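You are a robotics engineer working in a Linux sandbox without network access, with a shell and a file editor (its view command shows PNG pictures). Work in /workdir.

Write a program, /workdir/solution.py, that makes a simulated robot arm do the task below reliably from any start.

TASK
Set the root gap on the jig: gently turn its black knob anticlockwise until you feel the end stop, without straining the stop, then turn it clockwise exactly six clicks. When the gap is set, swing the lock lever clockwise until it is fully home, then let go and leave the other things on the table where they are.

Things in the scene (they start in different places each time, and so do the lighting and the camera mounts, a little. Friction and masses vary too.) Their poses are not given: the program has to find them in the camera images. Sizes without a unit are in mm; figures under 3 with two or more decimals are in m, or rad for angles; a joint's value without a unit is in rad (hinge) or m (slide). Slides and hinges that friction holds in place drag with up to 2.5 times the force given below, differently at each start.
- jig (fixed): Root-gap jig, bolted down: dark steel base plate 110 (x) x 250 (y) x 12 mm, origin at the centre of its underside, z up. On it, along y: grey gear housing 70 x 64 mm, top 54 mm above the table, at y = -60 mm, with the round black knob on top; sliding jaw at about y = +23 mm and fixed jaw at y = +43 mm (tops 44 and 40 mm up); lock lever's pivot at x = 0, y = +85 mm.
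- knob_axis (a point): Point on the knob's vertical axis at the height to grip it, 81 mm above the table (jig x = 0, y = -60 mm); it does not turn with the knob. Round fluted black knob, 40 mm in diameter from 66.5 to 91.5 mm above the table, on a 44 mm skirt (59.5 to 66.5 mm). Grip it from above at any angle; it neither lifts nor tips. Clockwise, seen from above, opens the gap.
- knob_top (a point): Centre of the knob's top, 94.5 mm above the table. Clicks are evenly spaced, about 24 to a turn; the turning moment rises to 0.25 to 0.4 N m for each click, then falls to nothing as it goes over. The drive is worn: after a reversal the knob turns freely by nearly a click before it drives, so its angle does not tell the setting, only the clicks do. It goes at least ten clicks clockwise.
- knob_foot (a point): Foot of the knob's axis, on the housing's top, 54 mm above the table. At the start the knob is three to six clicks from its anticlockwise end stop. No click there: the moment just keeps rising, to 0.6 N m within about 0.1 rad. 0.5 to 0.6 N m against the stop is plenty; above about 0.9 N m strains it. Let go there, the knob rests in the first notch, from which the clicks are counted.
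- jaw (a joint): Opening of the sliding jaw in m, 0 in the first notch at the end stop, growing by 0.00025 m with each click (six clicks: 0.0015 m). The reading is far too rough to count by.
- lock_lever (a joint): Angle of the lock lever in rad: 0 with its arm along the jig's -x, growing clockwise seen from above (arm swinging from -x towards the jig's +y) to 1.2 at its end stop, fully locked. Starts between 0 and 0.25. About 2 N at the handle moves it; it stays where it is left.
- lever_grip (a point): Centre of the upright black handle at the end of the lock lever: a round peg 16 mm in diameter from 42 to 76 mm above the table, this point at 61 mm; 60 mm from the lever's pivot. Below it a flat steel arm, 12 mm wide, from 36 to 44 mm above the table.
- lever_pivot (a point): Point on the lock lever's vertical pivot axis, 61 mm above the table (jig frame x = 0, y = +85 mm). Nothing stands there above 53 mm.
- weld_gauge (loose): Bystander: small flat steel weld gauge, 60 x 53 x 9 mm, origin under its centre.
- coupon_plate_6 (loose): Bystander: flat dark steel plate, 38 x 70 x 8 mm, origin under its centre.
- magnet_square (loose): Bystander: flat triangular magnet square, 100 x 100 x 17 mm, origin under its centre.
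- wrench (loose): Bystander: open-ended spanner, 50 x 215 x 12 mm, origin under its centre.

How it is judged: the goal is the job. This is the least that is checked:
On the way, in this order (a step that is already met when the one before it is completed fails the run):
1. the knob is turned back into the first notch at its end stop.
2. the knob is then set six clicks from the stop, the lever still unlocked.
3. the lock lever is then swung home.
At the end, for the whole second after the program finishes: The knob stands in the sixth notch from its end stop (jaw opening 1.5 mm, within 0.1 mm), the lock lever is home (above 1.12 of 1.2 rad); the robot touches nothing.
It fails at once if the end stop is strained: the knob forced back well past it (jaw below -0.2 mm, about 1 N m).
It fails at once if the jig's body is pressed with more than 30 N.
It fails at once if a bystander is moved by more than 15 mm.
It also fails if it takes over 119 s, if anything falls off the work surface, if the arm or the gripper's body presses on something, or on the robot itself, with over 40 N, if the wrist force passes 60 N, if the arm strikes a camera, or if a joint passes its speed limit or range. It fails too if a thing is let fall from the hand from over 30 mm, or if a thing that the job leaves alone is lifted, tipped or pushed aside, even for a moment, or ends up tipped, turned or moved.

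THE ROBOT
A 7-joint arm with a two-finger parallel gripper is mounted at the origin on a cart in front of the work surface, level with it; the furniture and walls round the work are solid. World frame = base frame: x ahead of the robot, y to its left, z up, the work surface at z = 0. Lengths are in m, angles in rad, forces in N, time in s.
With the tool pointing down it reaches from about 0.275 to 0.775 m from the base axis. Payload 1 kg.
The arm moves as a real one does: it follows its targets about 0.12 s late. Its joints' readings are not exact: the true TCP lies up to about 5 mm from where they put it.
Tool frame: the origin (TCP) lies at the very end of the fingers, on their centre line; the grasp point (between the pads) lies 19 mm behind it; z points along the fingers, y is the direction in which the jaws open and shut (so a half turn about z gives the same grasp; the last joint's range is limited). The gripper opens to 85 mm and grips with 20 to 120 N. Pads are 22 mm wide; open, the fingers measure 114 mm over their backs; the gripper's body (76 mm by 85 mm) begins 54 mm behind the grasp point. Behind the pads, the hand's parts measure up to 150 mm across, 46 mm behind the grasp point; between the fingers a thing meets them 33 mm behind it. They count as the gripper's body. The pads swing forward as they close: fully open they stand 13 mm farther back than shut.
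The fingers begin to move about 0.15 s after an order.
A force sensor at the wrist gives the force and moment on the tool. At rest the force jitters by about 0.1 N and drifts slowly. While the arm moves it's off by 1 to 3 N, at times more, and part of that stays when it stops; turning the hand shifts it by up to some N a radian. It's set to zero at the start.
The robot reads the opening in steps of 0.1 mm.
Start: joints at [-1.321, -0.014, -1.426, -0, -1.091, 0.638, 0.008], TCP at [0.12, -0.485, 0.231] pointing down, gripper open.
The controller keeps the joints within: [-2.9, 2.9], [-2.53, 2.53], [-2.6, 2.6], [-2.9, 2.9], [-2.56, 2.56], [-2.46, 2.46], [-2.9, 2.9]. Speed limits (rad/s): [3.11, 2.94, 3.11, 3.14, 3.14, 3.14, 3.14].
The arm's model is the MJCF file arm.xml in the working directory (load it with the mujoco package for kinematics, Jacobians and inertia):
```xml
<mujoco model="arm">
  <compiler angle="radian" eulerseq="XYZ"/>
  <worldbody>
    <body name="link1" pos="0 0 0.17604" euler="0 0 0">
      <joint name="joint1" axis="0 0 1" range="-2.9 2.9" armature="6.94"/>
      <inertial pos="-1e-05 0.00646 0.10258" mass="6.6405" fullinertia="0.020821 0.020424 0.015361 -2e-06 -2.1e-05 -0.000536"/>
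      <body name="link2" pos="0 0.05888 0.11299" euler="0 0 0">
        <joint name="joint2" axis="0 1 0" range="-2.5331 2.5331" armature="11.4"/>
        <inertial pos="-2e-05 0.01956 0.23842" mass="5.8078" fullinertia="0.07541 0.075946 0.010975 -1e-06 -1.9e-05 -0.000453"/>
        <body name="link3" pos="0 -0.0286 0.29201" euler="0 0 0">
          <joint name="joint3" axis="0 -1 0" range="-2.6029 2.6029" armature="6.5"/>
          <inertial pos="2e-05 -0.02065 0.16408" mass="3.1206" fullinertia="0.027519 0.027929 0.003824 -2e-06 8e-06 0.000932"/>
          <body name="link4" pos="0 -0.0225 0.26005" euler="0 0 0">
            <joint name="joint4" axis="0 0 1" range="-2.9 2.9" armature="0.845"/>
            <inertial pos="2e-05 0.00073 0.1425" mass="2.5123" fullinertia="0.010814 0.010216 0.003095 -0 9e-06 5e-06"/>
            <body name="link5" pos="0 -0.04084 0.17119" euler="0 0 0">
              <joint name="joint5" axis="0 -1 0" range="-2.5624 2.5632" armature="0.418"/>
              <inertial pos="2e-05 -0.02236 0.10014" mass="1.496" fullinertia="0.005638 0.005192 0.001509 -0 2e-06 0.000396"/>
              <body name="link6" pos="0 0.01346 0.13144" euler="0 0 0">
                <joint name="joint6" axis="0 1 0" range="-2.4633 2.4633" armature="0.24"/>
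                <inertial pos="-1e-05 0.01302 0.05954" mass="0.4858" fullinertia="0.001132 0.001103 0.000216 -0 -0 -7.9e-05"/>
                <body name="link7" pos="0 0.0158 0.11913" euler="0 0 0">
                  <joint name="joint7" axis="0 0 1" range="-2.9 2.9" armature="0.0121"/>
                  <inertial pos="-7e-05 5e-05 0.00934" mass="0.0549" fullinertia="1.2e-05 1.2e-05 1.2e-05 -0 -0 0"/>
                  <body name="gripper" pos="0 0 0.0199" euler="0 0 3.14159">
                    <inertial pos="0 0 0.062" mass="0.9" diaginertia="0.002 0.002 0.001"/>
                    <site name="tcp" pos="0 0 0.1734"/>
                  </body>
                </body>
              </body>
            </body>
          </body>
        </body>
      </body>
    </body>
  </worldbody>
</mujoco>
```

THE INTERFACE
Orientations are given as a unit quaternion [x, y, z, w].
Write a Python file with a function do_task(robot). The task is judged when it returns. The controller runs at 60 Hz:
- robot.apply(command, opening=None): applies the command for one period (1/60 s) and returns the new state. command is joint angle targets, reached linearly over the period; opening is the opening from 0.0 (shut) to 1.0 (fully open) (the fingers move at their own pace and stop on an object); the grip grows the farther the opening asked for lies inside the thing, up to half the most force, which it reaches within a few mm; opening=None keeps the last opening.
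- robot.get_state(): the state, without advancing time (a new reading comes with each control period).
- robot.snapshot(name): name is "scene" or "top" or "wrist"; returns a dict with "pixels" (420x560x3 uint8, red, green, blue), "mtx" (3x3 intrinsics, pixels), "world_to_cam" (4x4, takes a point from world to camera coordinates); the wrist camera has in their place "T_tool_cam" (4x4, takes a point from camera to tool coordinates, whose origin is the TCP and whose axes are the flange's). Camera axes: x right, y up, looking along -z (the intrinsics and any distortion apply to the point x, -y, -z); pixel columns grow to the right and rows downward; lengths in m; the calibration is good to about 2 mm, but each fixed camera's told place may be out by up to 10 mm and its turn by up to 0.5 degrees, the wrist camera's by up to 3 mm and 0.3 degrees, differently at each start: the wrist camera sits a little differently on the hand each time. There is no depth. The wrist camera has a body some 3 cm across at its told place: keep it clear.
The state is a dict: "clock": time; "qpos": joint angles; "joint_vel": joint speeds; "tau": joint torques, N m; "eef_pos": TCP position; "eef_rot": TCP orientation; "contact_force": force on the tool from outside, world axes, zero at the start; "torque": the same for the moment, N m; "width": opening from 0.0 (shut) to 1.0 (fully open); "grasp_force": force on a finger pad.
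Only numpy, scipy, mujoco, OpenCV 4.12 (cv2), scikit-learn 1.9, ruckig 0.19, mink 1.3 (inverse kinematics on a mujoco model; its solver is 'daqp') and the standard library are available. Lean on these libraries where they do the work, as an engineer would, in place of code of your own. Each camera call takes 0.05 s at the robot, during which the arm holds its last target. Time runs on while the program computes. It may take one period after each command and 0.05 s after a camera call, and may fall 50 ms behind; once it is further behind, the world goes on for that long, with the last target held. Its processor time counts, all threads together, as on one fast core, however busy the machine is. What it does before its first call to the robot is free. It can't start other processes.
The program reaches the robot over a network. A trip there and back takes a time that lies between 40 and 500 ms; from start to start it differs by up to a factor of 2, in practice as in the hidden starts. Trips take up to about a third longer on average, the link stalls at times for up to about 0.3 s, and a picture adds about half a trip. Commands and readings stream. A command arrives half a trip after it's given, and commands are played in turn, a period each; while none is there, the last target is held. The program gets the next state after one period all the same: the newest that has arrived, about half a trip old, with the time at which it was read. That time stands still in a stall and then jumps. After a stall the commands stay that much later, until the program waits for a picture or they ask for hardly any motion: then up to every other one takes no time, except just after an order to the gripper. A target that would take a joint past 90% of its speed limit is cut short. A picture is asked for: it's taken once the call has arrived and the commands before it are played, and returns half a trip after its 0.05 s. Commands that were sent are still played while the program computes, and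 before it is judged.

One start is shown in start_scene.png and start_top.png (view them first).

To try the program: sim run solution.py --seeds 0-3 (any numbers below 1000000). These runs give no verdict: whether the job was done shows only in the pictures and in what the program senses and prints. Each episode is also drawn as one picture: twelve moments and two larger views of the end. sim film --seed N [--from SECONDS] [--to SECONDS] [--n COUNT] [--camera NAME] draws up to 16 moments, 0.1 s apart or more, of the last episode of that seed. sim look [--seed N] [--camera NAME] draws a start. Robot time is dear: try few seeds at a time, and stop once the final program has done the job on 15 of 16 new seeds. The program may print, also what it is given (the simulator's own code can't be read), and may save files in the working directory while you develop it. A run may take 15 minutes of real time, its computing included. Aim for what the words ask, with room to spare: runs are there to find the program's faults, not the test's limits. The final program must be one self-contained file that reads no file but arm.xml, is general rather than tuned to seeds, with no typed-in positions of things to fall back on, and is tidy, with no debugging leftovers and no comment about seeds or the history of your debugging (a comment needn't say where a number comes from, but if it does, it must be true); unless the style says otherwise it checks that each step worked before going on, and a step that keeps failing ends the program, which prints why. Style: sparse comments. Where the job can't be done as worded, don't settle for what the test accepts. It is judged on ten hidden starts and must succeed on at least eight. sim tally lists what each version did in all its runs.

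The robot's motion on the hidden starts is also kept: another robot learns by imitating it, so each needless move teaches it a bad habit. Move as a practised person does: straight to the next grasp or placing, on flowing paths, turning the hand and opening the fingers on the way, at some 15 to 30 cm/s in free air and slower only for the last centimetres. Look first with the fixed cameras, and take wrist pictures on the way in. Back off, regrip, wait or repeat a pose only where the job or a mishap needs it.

View /workdir/start_scene.png

View /workdir/start_top.png

```bash
cd /workdir; ls -la; sim --help; sim run --help; sim look --help; sim film --help; nproc; python -V
```

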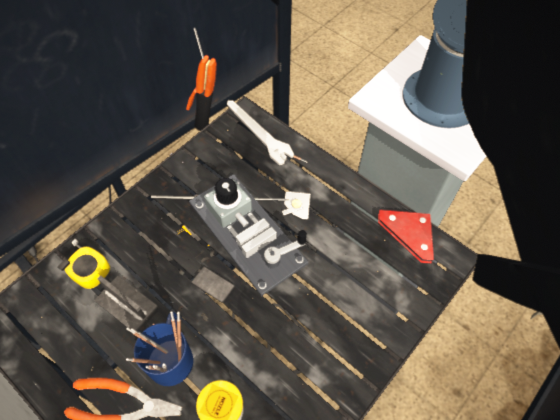

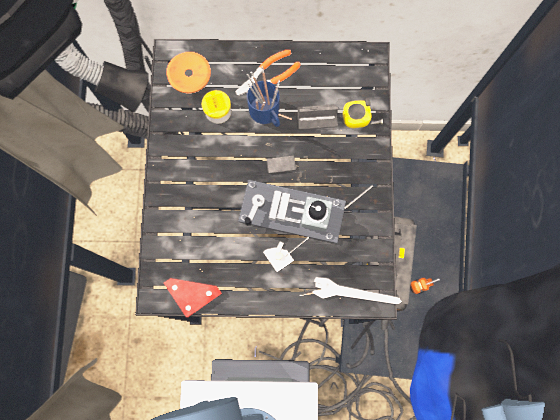

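```text
total 740
drwxr-xr-x  3 agent agent   4096 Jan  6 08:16 .
drwxr-xr-x 23 root  root    4096 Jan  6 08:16 ..
-rw-r--r--  1 agent agent   2422 Jan  1  1970 arm.xml
drwxr-xr-x  2 agent agent   4096 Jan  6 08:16 pics
-rw-r--r--  1 agent agent 329517 Jan  1  1970 start_scene.png
-rw-r--r--  1 agent agent 406173 Jan  1  1970 start_top.png
usage: sim [-h] {run,look,film,tally} ...

positional arguments:
  {run,look,film,tally}

options:
  -h, --help            show this help message and exit
usage: sim run [-h] [--seeds SEEDS] [--film] program

positional arguments:
  program

options:
  -h, --help     show this help message and exit
  --seeds SEEDS
  --film
usage: sim look [-h] [--seed SEED] [--camera CAMERA]

options:
  -h, --help       show this help message and exit
  --seed SEED
  --camera CAMERA
usage: sim film [-h] [--seed SEED] [--from START] [--to STOP] [--n N]
                [--camera CAMERA]

options:
  -h, --help       show this help message and exit
  --seed SEED
  --from START
  --to STOP
  --n N
  --camera CAMERA
4
Python 3.13.15
```

```bash
cd /workdir; ls pics; mkdir -p d; cat > probe.py <<'E'
import numpy as np, pickle, time, os
def do_task(robot):
    s=robot.get_state(); print(s)
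    out={'s':s}
    for n in ['top','scene','wrist']:
        t=robot.get_state()['clock']
        out[n]=robot.snapshot(n)
        print(n,{k:v for k,v in out[n].items() if k!='pixels'}, robot.get_state()['clock']-t)
    k=len(os.listdir('/workdir/d'))
    pickle.dump(out,open(f'/workdir/d/p{k}_{os.getpid()}.pkl','wb'))
E
time sim run probe.py --seeds 0-1; ls d pics; sim tally
```

```bash
cd /workdir; time sim look --seed 5 --camera top; sim look --seed 5 --camera wrist; ls pics
```

```text
seed 0: ran (2.23 s)
  peaks (forces smoothed over 0.04 s; joint_speed as a share of its limit): {'wrist_N': 0.02, 'joint_speed': 0.0}
  printed:
    {'clock': 0.0, 'qpos': array([-1.32141930e+00, -1.37592079e-02, -1.42673764e+00,  6.36238126e-05,
           -1.09149165e+00,  6.38347916e-01,  7.63688077e-03]), 'joint_vel': array([-0.00116448, -0.00044885, -0.00098052,  0.00010035,  0.00084292,
            0.00206763,  0.00011849]), 'tau': array([-6.96446879e-03, -3.54222805e+01,  2.89608566e+01, -1.07617418e+00,
            1.92521386e+00,  1.01915626e-02,  6.03880154e-03]), 'eef_pos': array([ 0.11966298, -0.48514656,  0.2307042 ]), 'eef_rot': array([ 7.87210840e-01, -6.16683644e-01, -4.65986326e-04, -3.99007416e-04]), 'contact_force': array([0., 0., 0.]), 'torque': array([-0.00143347, -0.00092722, -0.00215617]), 'grasp_force': 0.0, 'width': 0.9995901639344263}
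    top {'mtx': array([[565.70030137,   0.        , 278.21412478],
           [  0.        , 565.70030137, 216.37822374],
           [  0.        ,   0.        ,   1.        ]]), 'world_to_cam': array([[-7.39982631e-03, -9.99972388e-01,  6.81980510e-04,
            -3.63754401e-02],
           [ 9.79385301e-01, -7.10980199e-03,  2.01875911e-01,
            -5.39691792e-01],
           [-2.01865488e-01,  2.16176836e-03,  9.79410870e-01,
            -1.29008771e+00],
           [ 0.00000000e+00,  0.00000000e+00,  0.00000000e+00,
             1.00000000e+00]])} 0.2083
    scene {'mtx': array([[504.09283301,   0.        , 281.78508245],
           [  0.        , 504.09283301, 210.30258565],
           [  0.        ,   0.        ,   1.        ]]), 'world_to_cam': array([[-0.64141543,  0.76717806, -0.00490654,  0.37122488],
           [-0.65721648, -0.54615785,  0.51940168,  0.24535373],
           [ 0.39579383,  0.33637691,  0.85451613, -1.17393924],
           [ 0.        ,  0.        ,  0.        ,  1.        ]])} 0.3333999999999999
    wrist {'mtx': array([[355.10208073,   0.        , 279.89298828],
           [  0.        , 355.10208073, 205.79523534],
           [  0.        ,   0.        ,   1.        ]]), 'T_tool_cam': array([[ 2.16345510e-05,  9.55474356e-01,  2.95074149e-01,
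             7.53514268e-02],
           [ 9.99999965e-01, -9.87033677e-05,  2.46290590e-04,
             2.39812605e-02],
           [ 2.64449156e-04,  2.95074134e-01, -9.55474325e-01,
            -1.42486709e-01],
           [ 0.00000000e+00,  0.00000000e+00,  0.00000000e+00,
             1.00000000e+00]])} 0.275
seed 1: ran (2.2 s)
  peaks (forces smoothed over 0.04 s; joint_speed as a share of its limit): {'wrist_N': 0.02, 'joint_speed': 0.0}
  printed:
    {'clock': 0.0, 'qpos': array([-1.32139562e+00, -1.37375025e-02, -1.42677067e+00,  4.00487799e-05,
           -1.09148496e+00,  6.38410562e-01,  7.59006724e-03]), 'joint_vel': array([-9.96806216e-04, -2.30185507e-05,  1.20713434e-03,  1.09230407e-03,
            9.86857308e-04,  1.19726741e-03,  4.46999373e-04]), 'tau': array([-6.08546899e-03, -3.54157399e+01,  2.89640009e+01, -1.06838834e+00,
            1.93104014e+00,  1.27036087e-02,  5.93639344e-03]), 'eef_pos': array([ 0.11965744, -0.48511746,  0.23067754]), 'eef_rot': array([ 7.87231403e-01, -6.16657338e-01, -5.16917054e-04, -4.23592873e-04]), 'contact_force': array([0., 0., 0.]), 'torque': array([ 0.00212773, -0.00486815,  0.00144029]), 'grasp_force': 0.0, 'width': 0.9995901639344263}
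    top {'mtx': array([[565.70030137,   0.        , 278.21412478],
           [  0.        , 565.70030137, 216.37822374],
           [  0.        ,   0.        ,   1.        ]]), 'world_to_cam': array([[-1.88705045e-02, -9.99821694e-01,  6.96518582e-04,
            -4.25883331e-02],
           [ 9.83817777e-01, -1.84442929e-02,  1.78220060e-01,
            -5.02552622e-01],
           [-1.78175435e-01,  4.04834979e-03,  9.83990409e-01,
            -1.29599551e+00],
           [ 0.00000000e+00,  0.00000000e+00,  0.00000000e+00,
             1.00000000e+00]])} 0.225
    scene {'mtx': array([[504.09283301,   0.        , 281.78508245],
           [  0.        , 504.09283301, 210.30258565],
           [  0.        ,   0.        ,   1.        ]]), 'world_to_cam': array([[-0.6762814 ,  0.73664166,  0.00159097,  0.40080554],
           [-0.64144363, -0.58994308,  0.49042557,  0.29142906],
           [ 0.36220648,  0.33064517,  0.87148163, -1.17034543],
           [ 0.        ,  0.        ,  0.        ,  1.        ]])} 0.275
    wrist {'mtx': array([[355.10208073,   0.        , 279.89298828],
           [  0.        , 355.10208073, 205.79523534],
           [  0.        ,   0.        ,   1.        ]]), 'T_tool_cam': array([[ 2.16345510e-05,  9.55474356e-01,  2.95074149e-01,
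             7.53516000e-02],
           [ 9.99999965e-01, -9.87033677e-05,  2.46290590e-04,
             2.39809404e-02],
           [ 2.64449156e-04,  2.95074134e-01, -9.55474325e-01,
            -1.42489576e-01],
           [ 0.00000000e+00,  0.00000000e+00,  0.00000000e+00,
             1.00000000e+00]])} 0.2833
2 run
d:
p0_907.pkl
p1_906.pkl

pics:
version 1, probe.py: 2 runs, on seeds 0-1; peak wrist force 0 N, highest fall 0 mm, largest shift of a thing to be left alone 0 mm
The program as it stands hasn't run.

real	0m5.606s
user	0m0.026s
sys	0m0.004s
```

```text
picture: /workdir/pics/look_1.png
picture: /workdir/pics/look_2.png
look_1.png
look_2.png

real	0m2.384s
user	0m0.026s
sys	0m0.000s
```

```bash
cd /workdir; sed -i 's/print(s)/pass/; /print(n,/d' probe.py; sim run probe.py --seeds 2-11 | tail -3; ls d; cat > mont.py <<'E'
import pickle,glob,numpy as np,cv2
F=sorted(glob.glob('d/p*.pkl'),key=lambda f:int(f[3:].split('_')[0]))
D=[pickle.load(open(f,'rb')) for f in F]
for n in ['top','scene']:
    ims=[d[n]['pixels'][:,:,::-1] for d in D]
    cv2.imwrite(f'm_{n}.png',np.vstack([np.hstack(ims[i*3:i*3+3]) for i in range(4)]))
cv2.imwrite('m_w.png',D[0]['wrist']['pixels'][:,:,::-1])
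E
python mont.py
```

View /workdir/m_top.png

View /workdir/m_scene.png

View /workdir/m_w.png

```text
seed 11: ran (2.53 s)
  peaks (forces smoothed over 0.04 s; joint_speed as a share of its limit): {'wrist_N': 0.02, 'joint_speed': 0.0}
10 run
p0_907.pkl
p10_1050.pkl
p11_1047.pkl
p1_906.pkl
p2_984.pkl
p3_986.pkl
p4_982.pkl
p5_985.pkl
p6_1015.pkl
p7_1021.pkl
p8_1018.pkl
p9_1024.pkl
```

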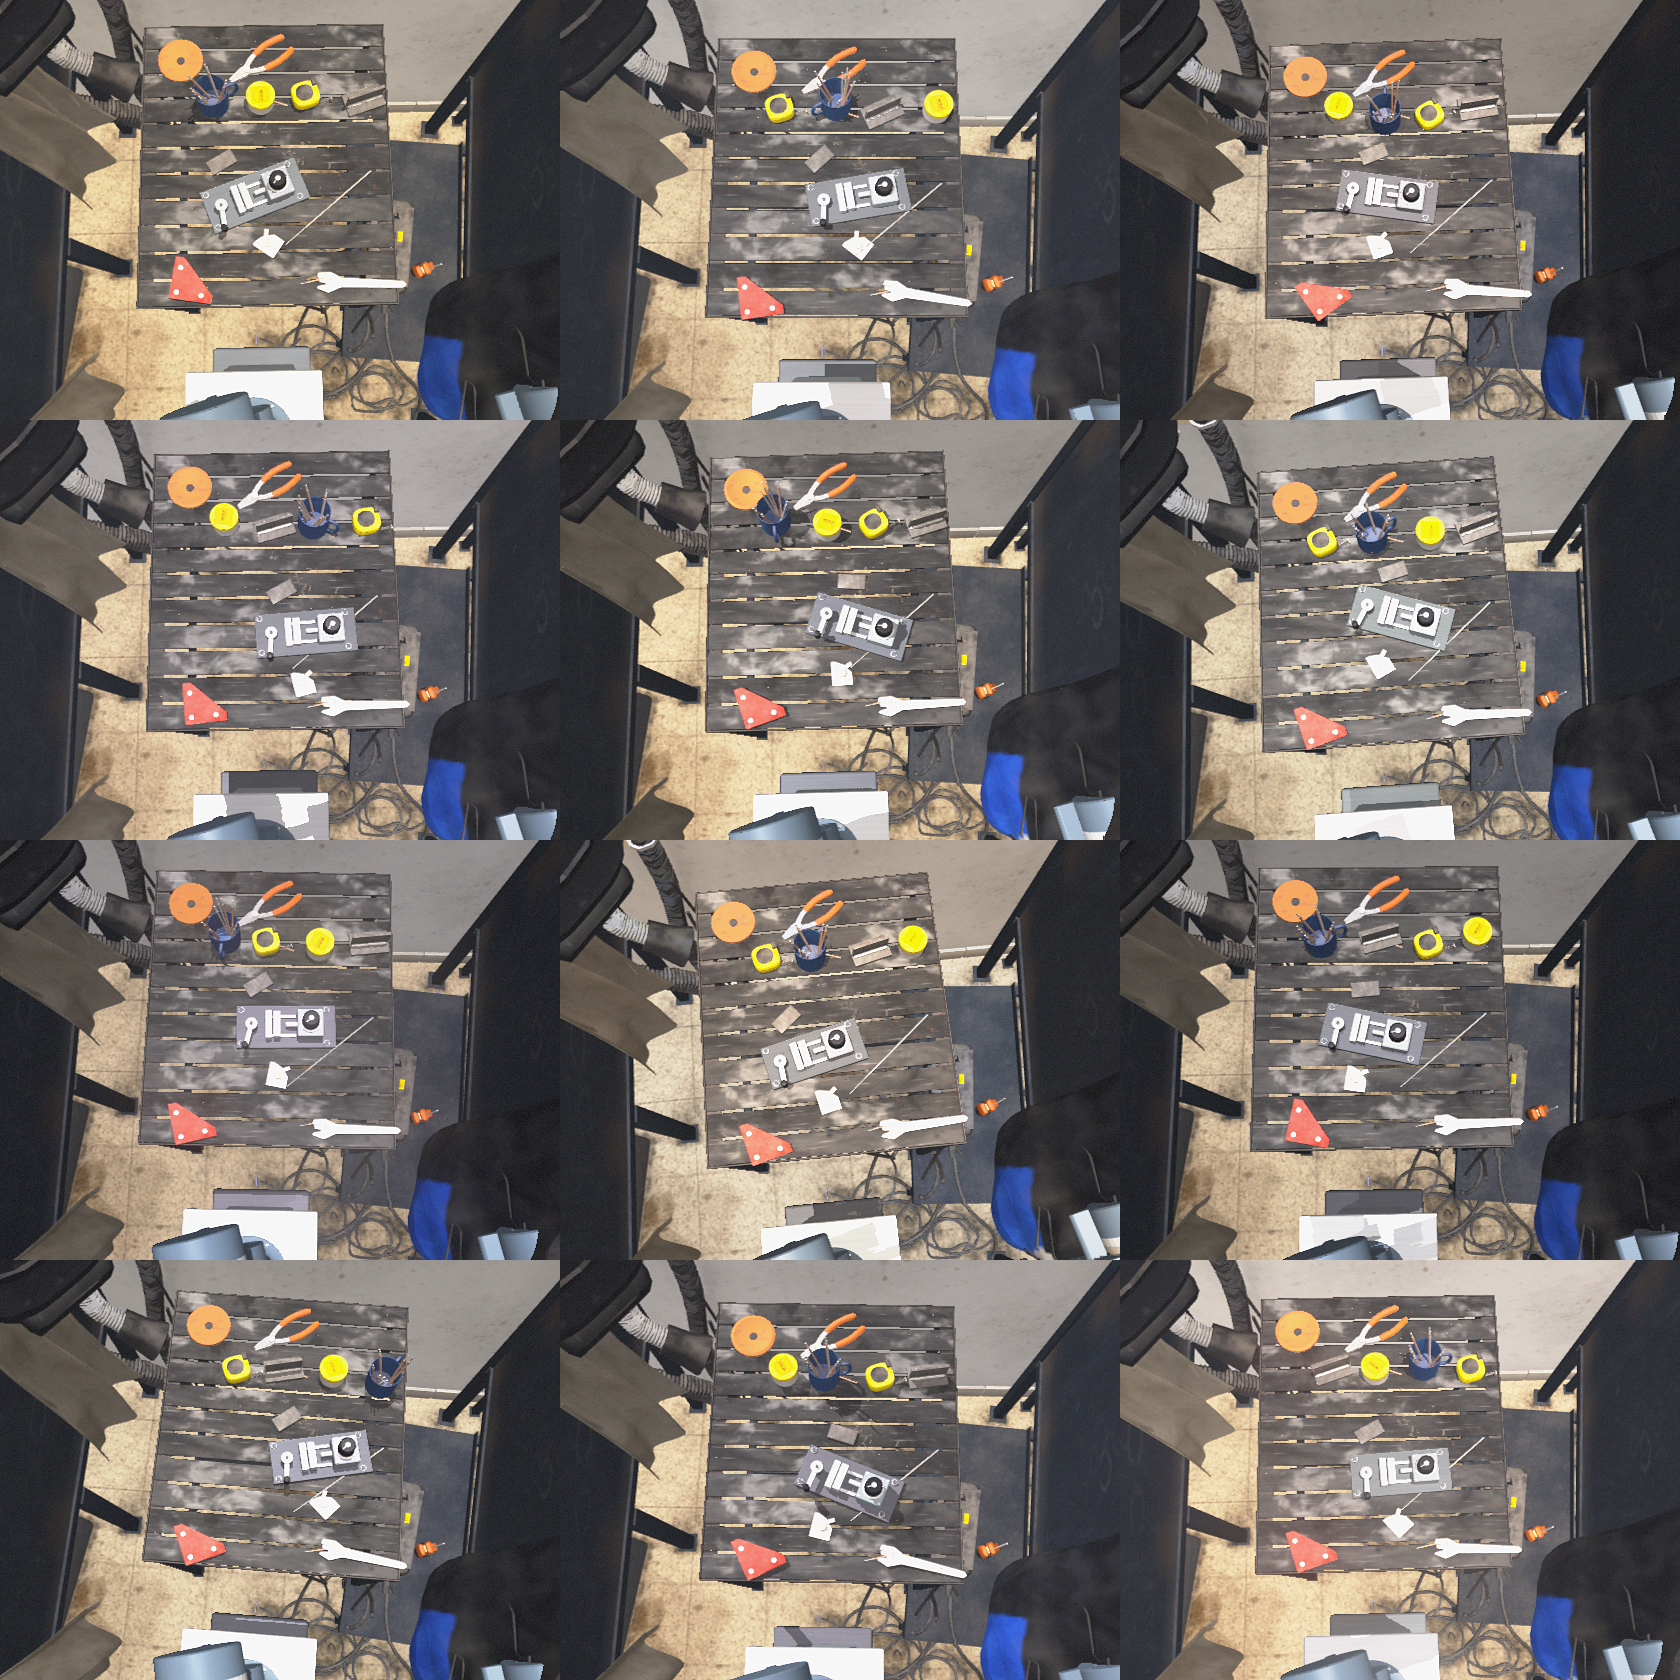

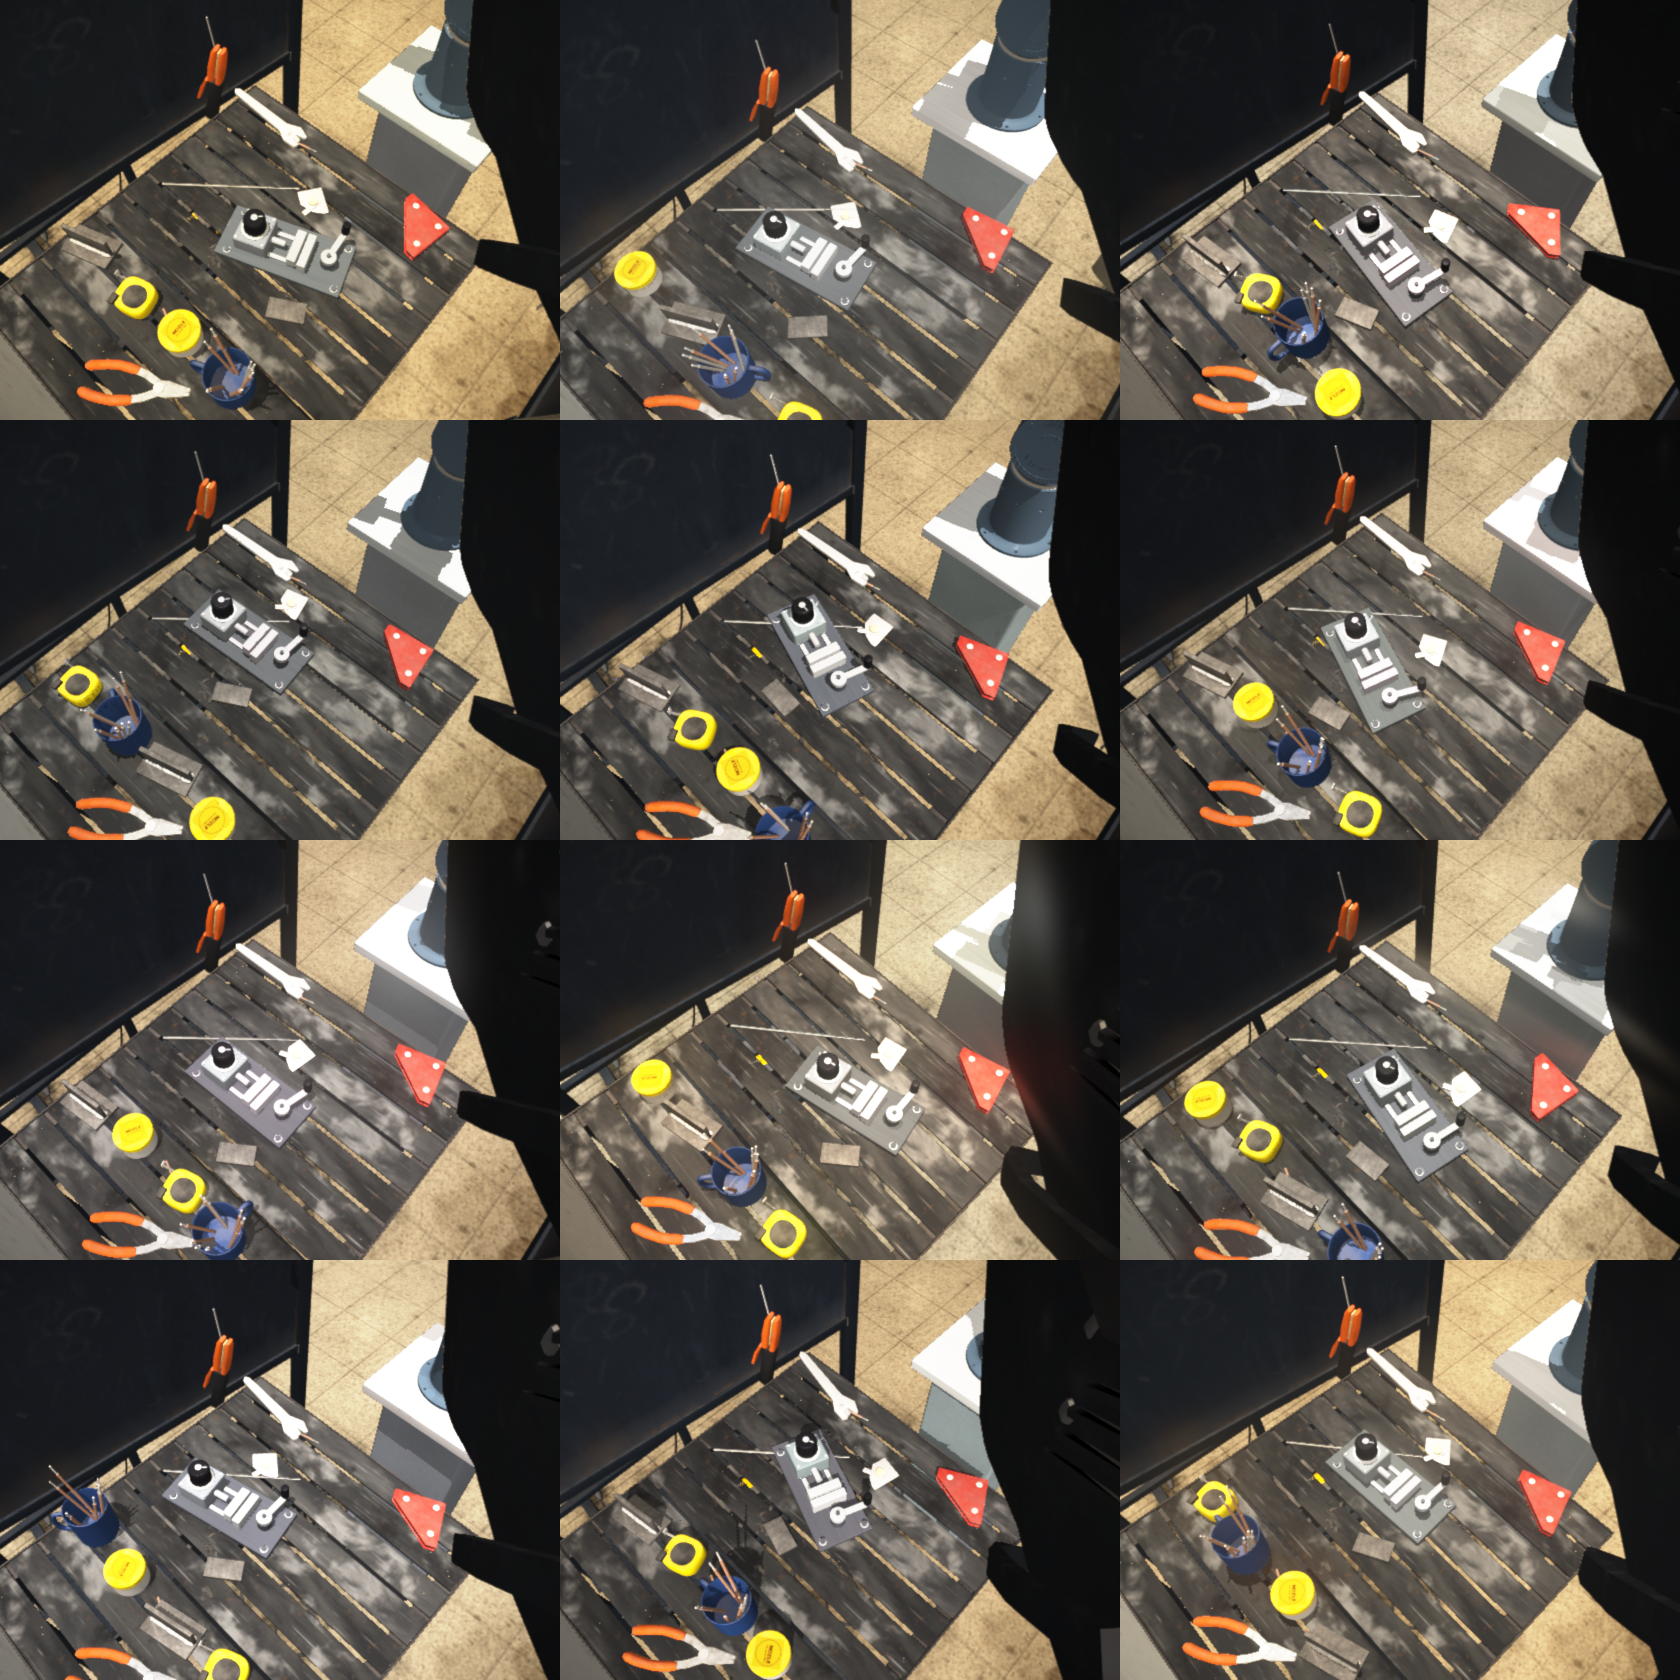

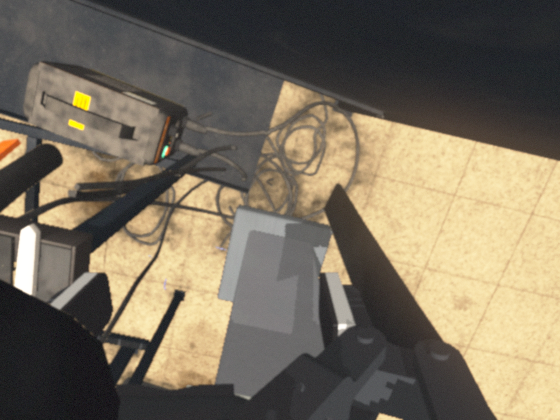

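```bash
cd /workdir; cat > u.py <<'E'
import pickle,glob,numpy as np,cv2
np.set_printoptions(precision=4,suppress=True,linewidth=150)
F=sorted(glob.glob('d/p*.pkl'),key=lambda f:int(f[3:].split('_')[0]))
D=[pickle.load(open(f,'rb')) for f in F]
def ray(c,uv):
    T=np.linalg.inv(c['world_to_cam']);K=c['mtx']
    d=np.array([(uv[0]-K[0,2])/K[0,0],-(uv[1]-K[1,2])/K[1,1],-1]);d=T[:3,:3]@d
    return T[:3,3],d/np.linalg.norm(d)
def tri(*rs):
    A=sum(np.eye(3)-np.outer(d,d) for o,d in rs);b=sum((np.eye(3)-np.outer(d,d))@o for o,d in rs)
    return np.linalg.solve(A,b)
def onz(c,uv,z):
    o,d=ray(c,uv);return o+d*(z-o[2])/d[2]
E
cat > t.py <<'E'
from u import *
d=D[0]
for n in ['top','scene']: print(n,np.linalg.inv(d[n]['world_to_cam'])[:3,3])
print('rod tip',tri(ray(d['top'],(442,263)),ray(d['scene'],(208,17))))
print('holder top',tri(ray(d['top'],(432,268)),ray(d['scene'],(217,47))))
print('knob',tri(ray(d['top'],(278,179)),ray(d['scene'],(254,216))))
for uv in [(145,28),(383,25),(137,305),(398,303)]: print(onz(d['top'],uv,0))
print('cup',onz(d['top'],(212,100),.08))
print('screen', tri(ray(d['top'],(470,78)),ray(d['scene'],(10,250))))
ims=[]
for i in [0,4,10]:
  d=D[i]
  a=d['top']['pixels'][140:260,180:360,::-1];b=d['scene']['pixels'][170:300,190:370,::-1]
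  ims.append(np.vstack([cv2.resize(x,None,fx=3.5,fy=3.5,interpolation=cv2.INTER_CUBIC) for x in (a,b)]))
cv2.imwrite('z.png',np.hstack(ims))
E
python t.py
```

View /workdir/z.png

```text
top [ 0.2627 -0.0466  1.3648]
scene [0.8819 0.2636 0.8764]
rod tip [ 0.3732 -0.3926  0.1961]
holder top [ 0.3676 -0.3898  0.1187]
knob [ 0.5891 -0.06    0.0797]
[1.0157 0.2858 0.    ]
[ 1.0127 -0.3355  0.    ]
[0.3015 0.2884 0.    ]
[ 0.2945 -0.334   0.    ]
cup [0.7818 0.1015 0.08  ]
screen [ 0.9672 -0.6375 -0.2926]
```

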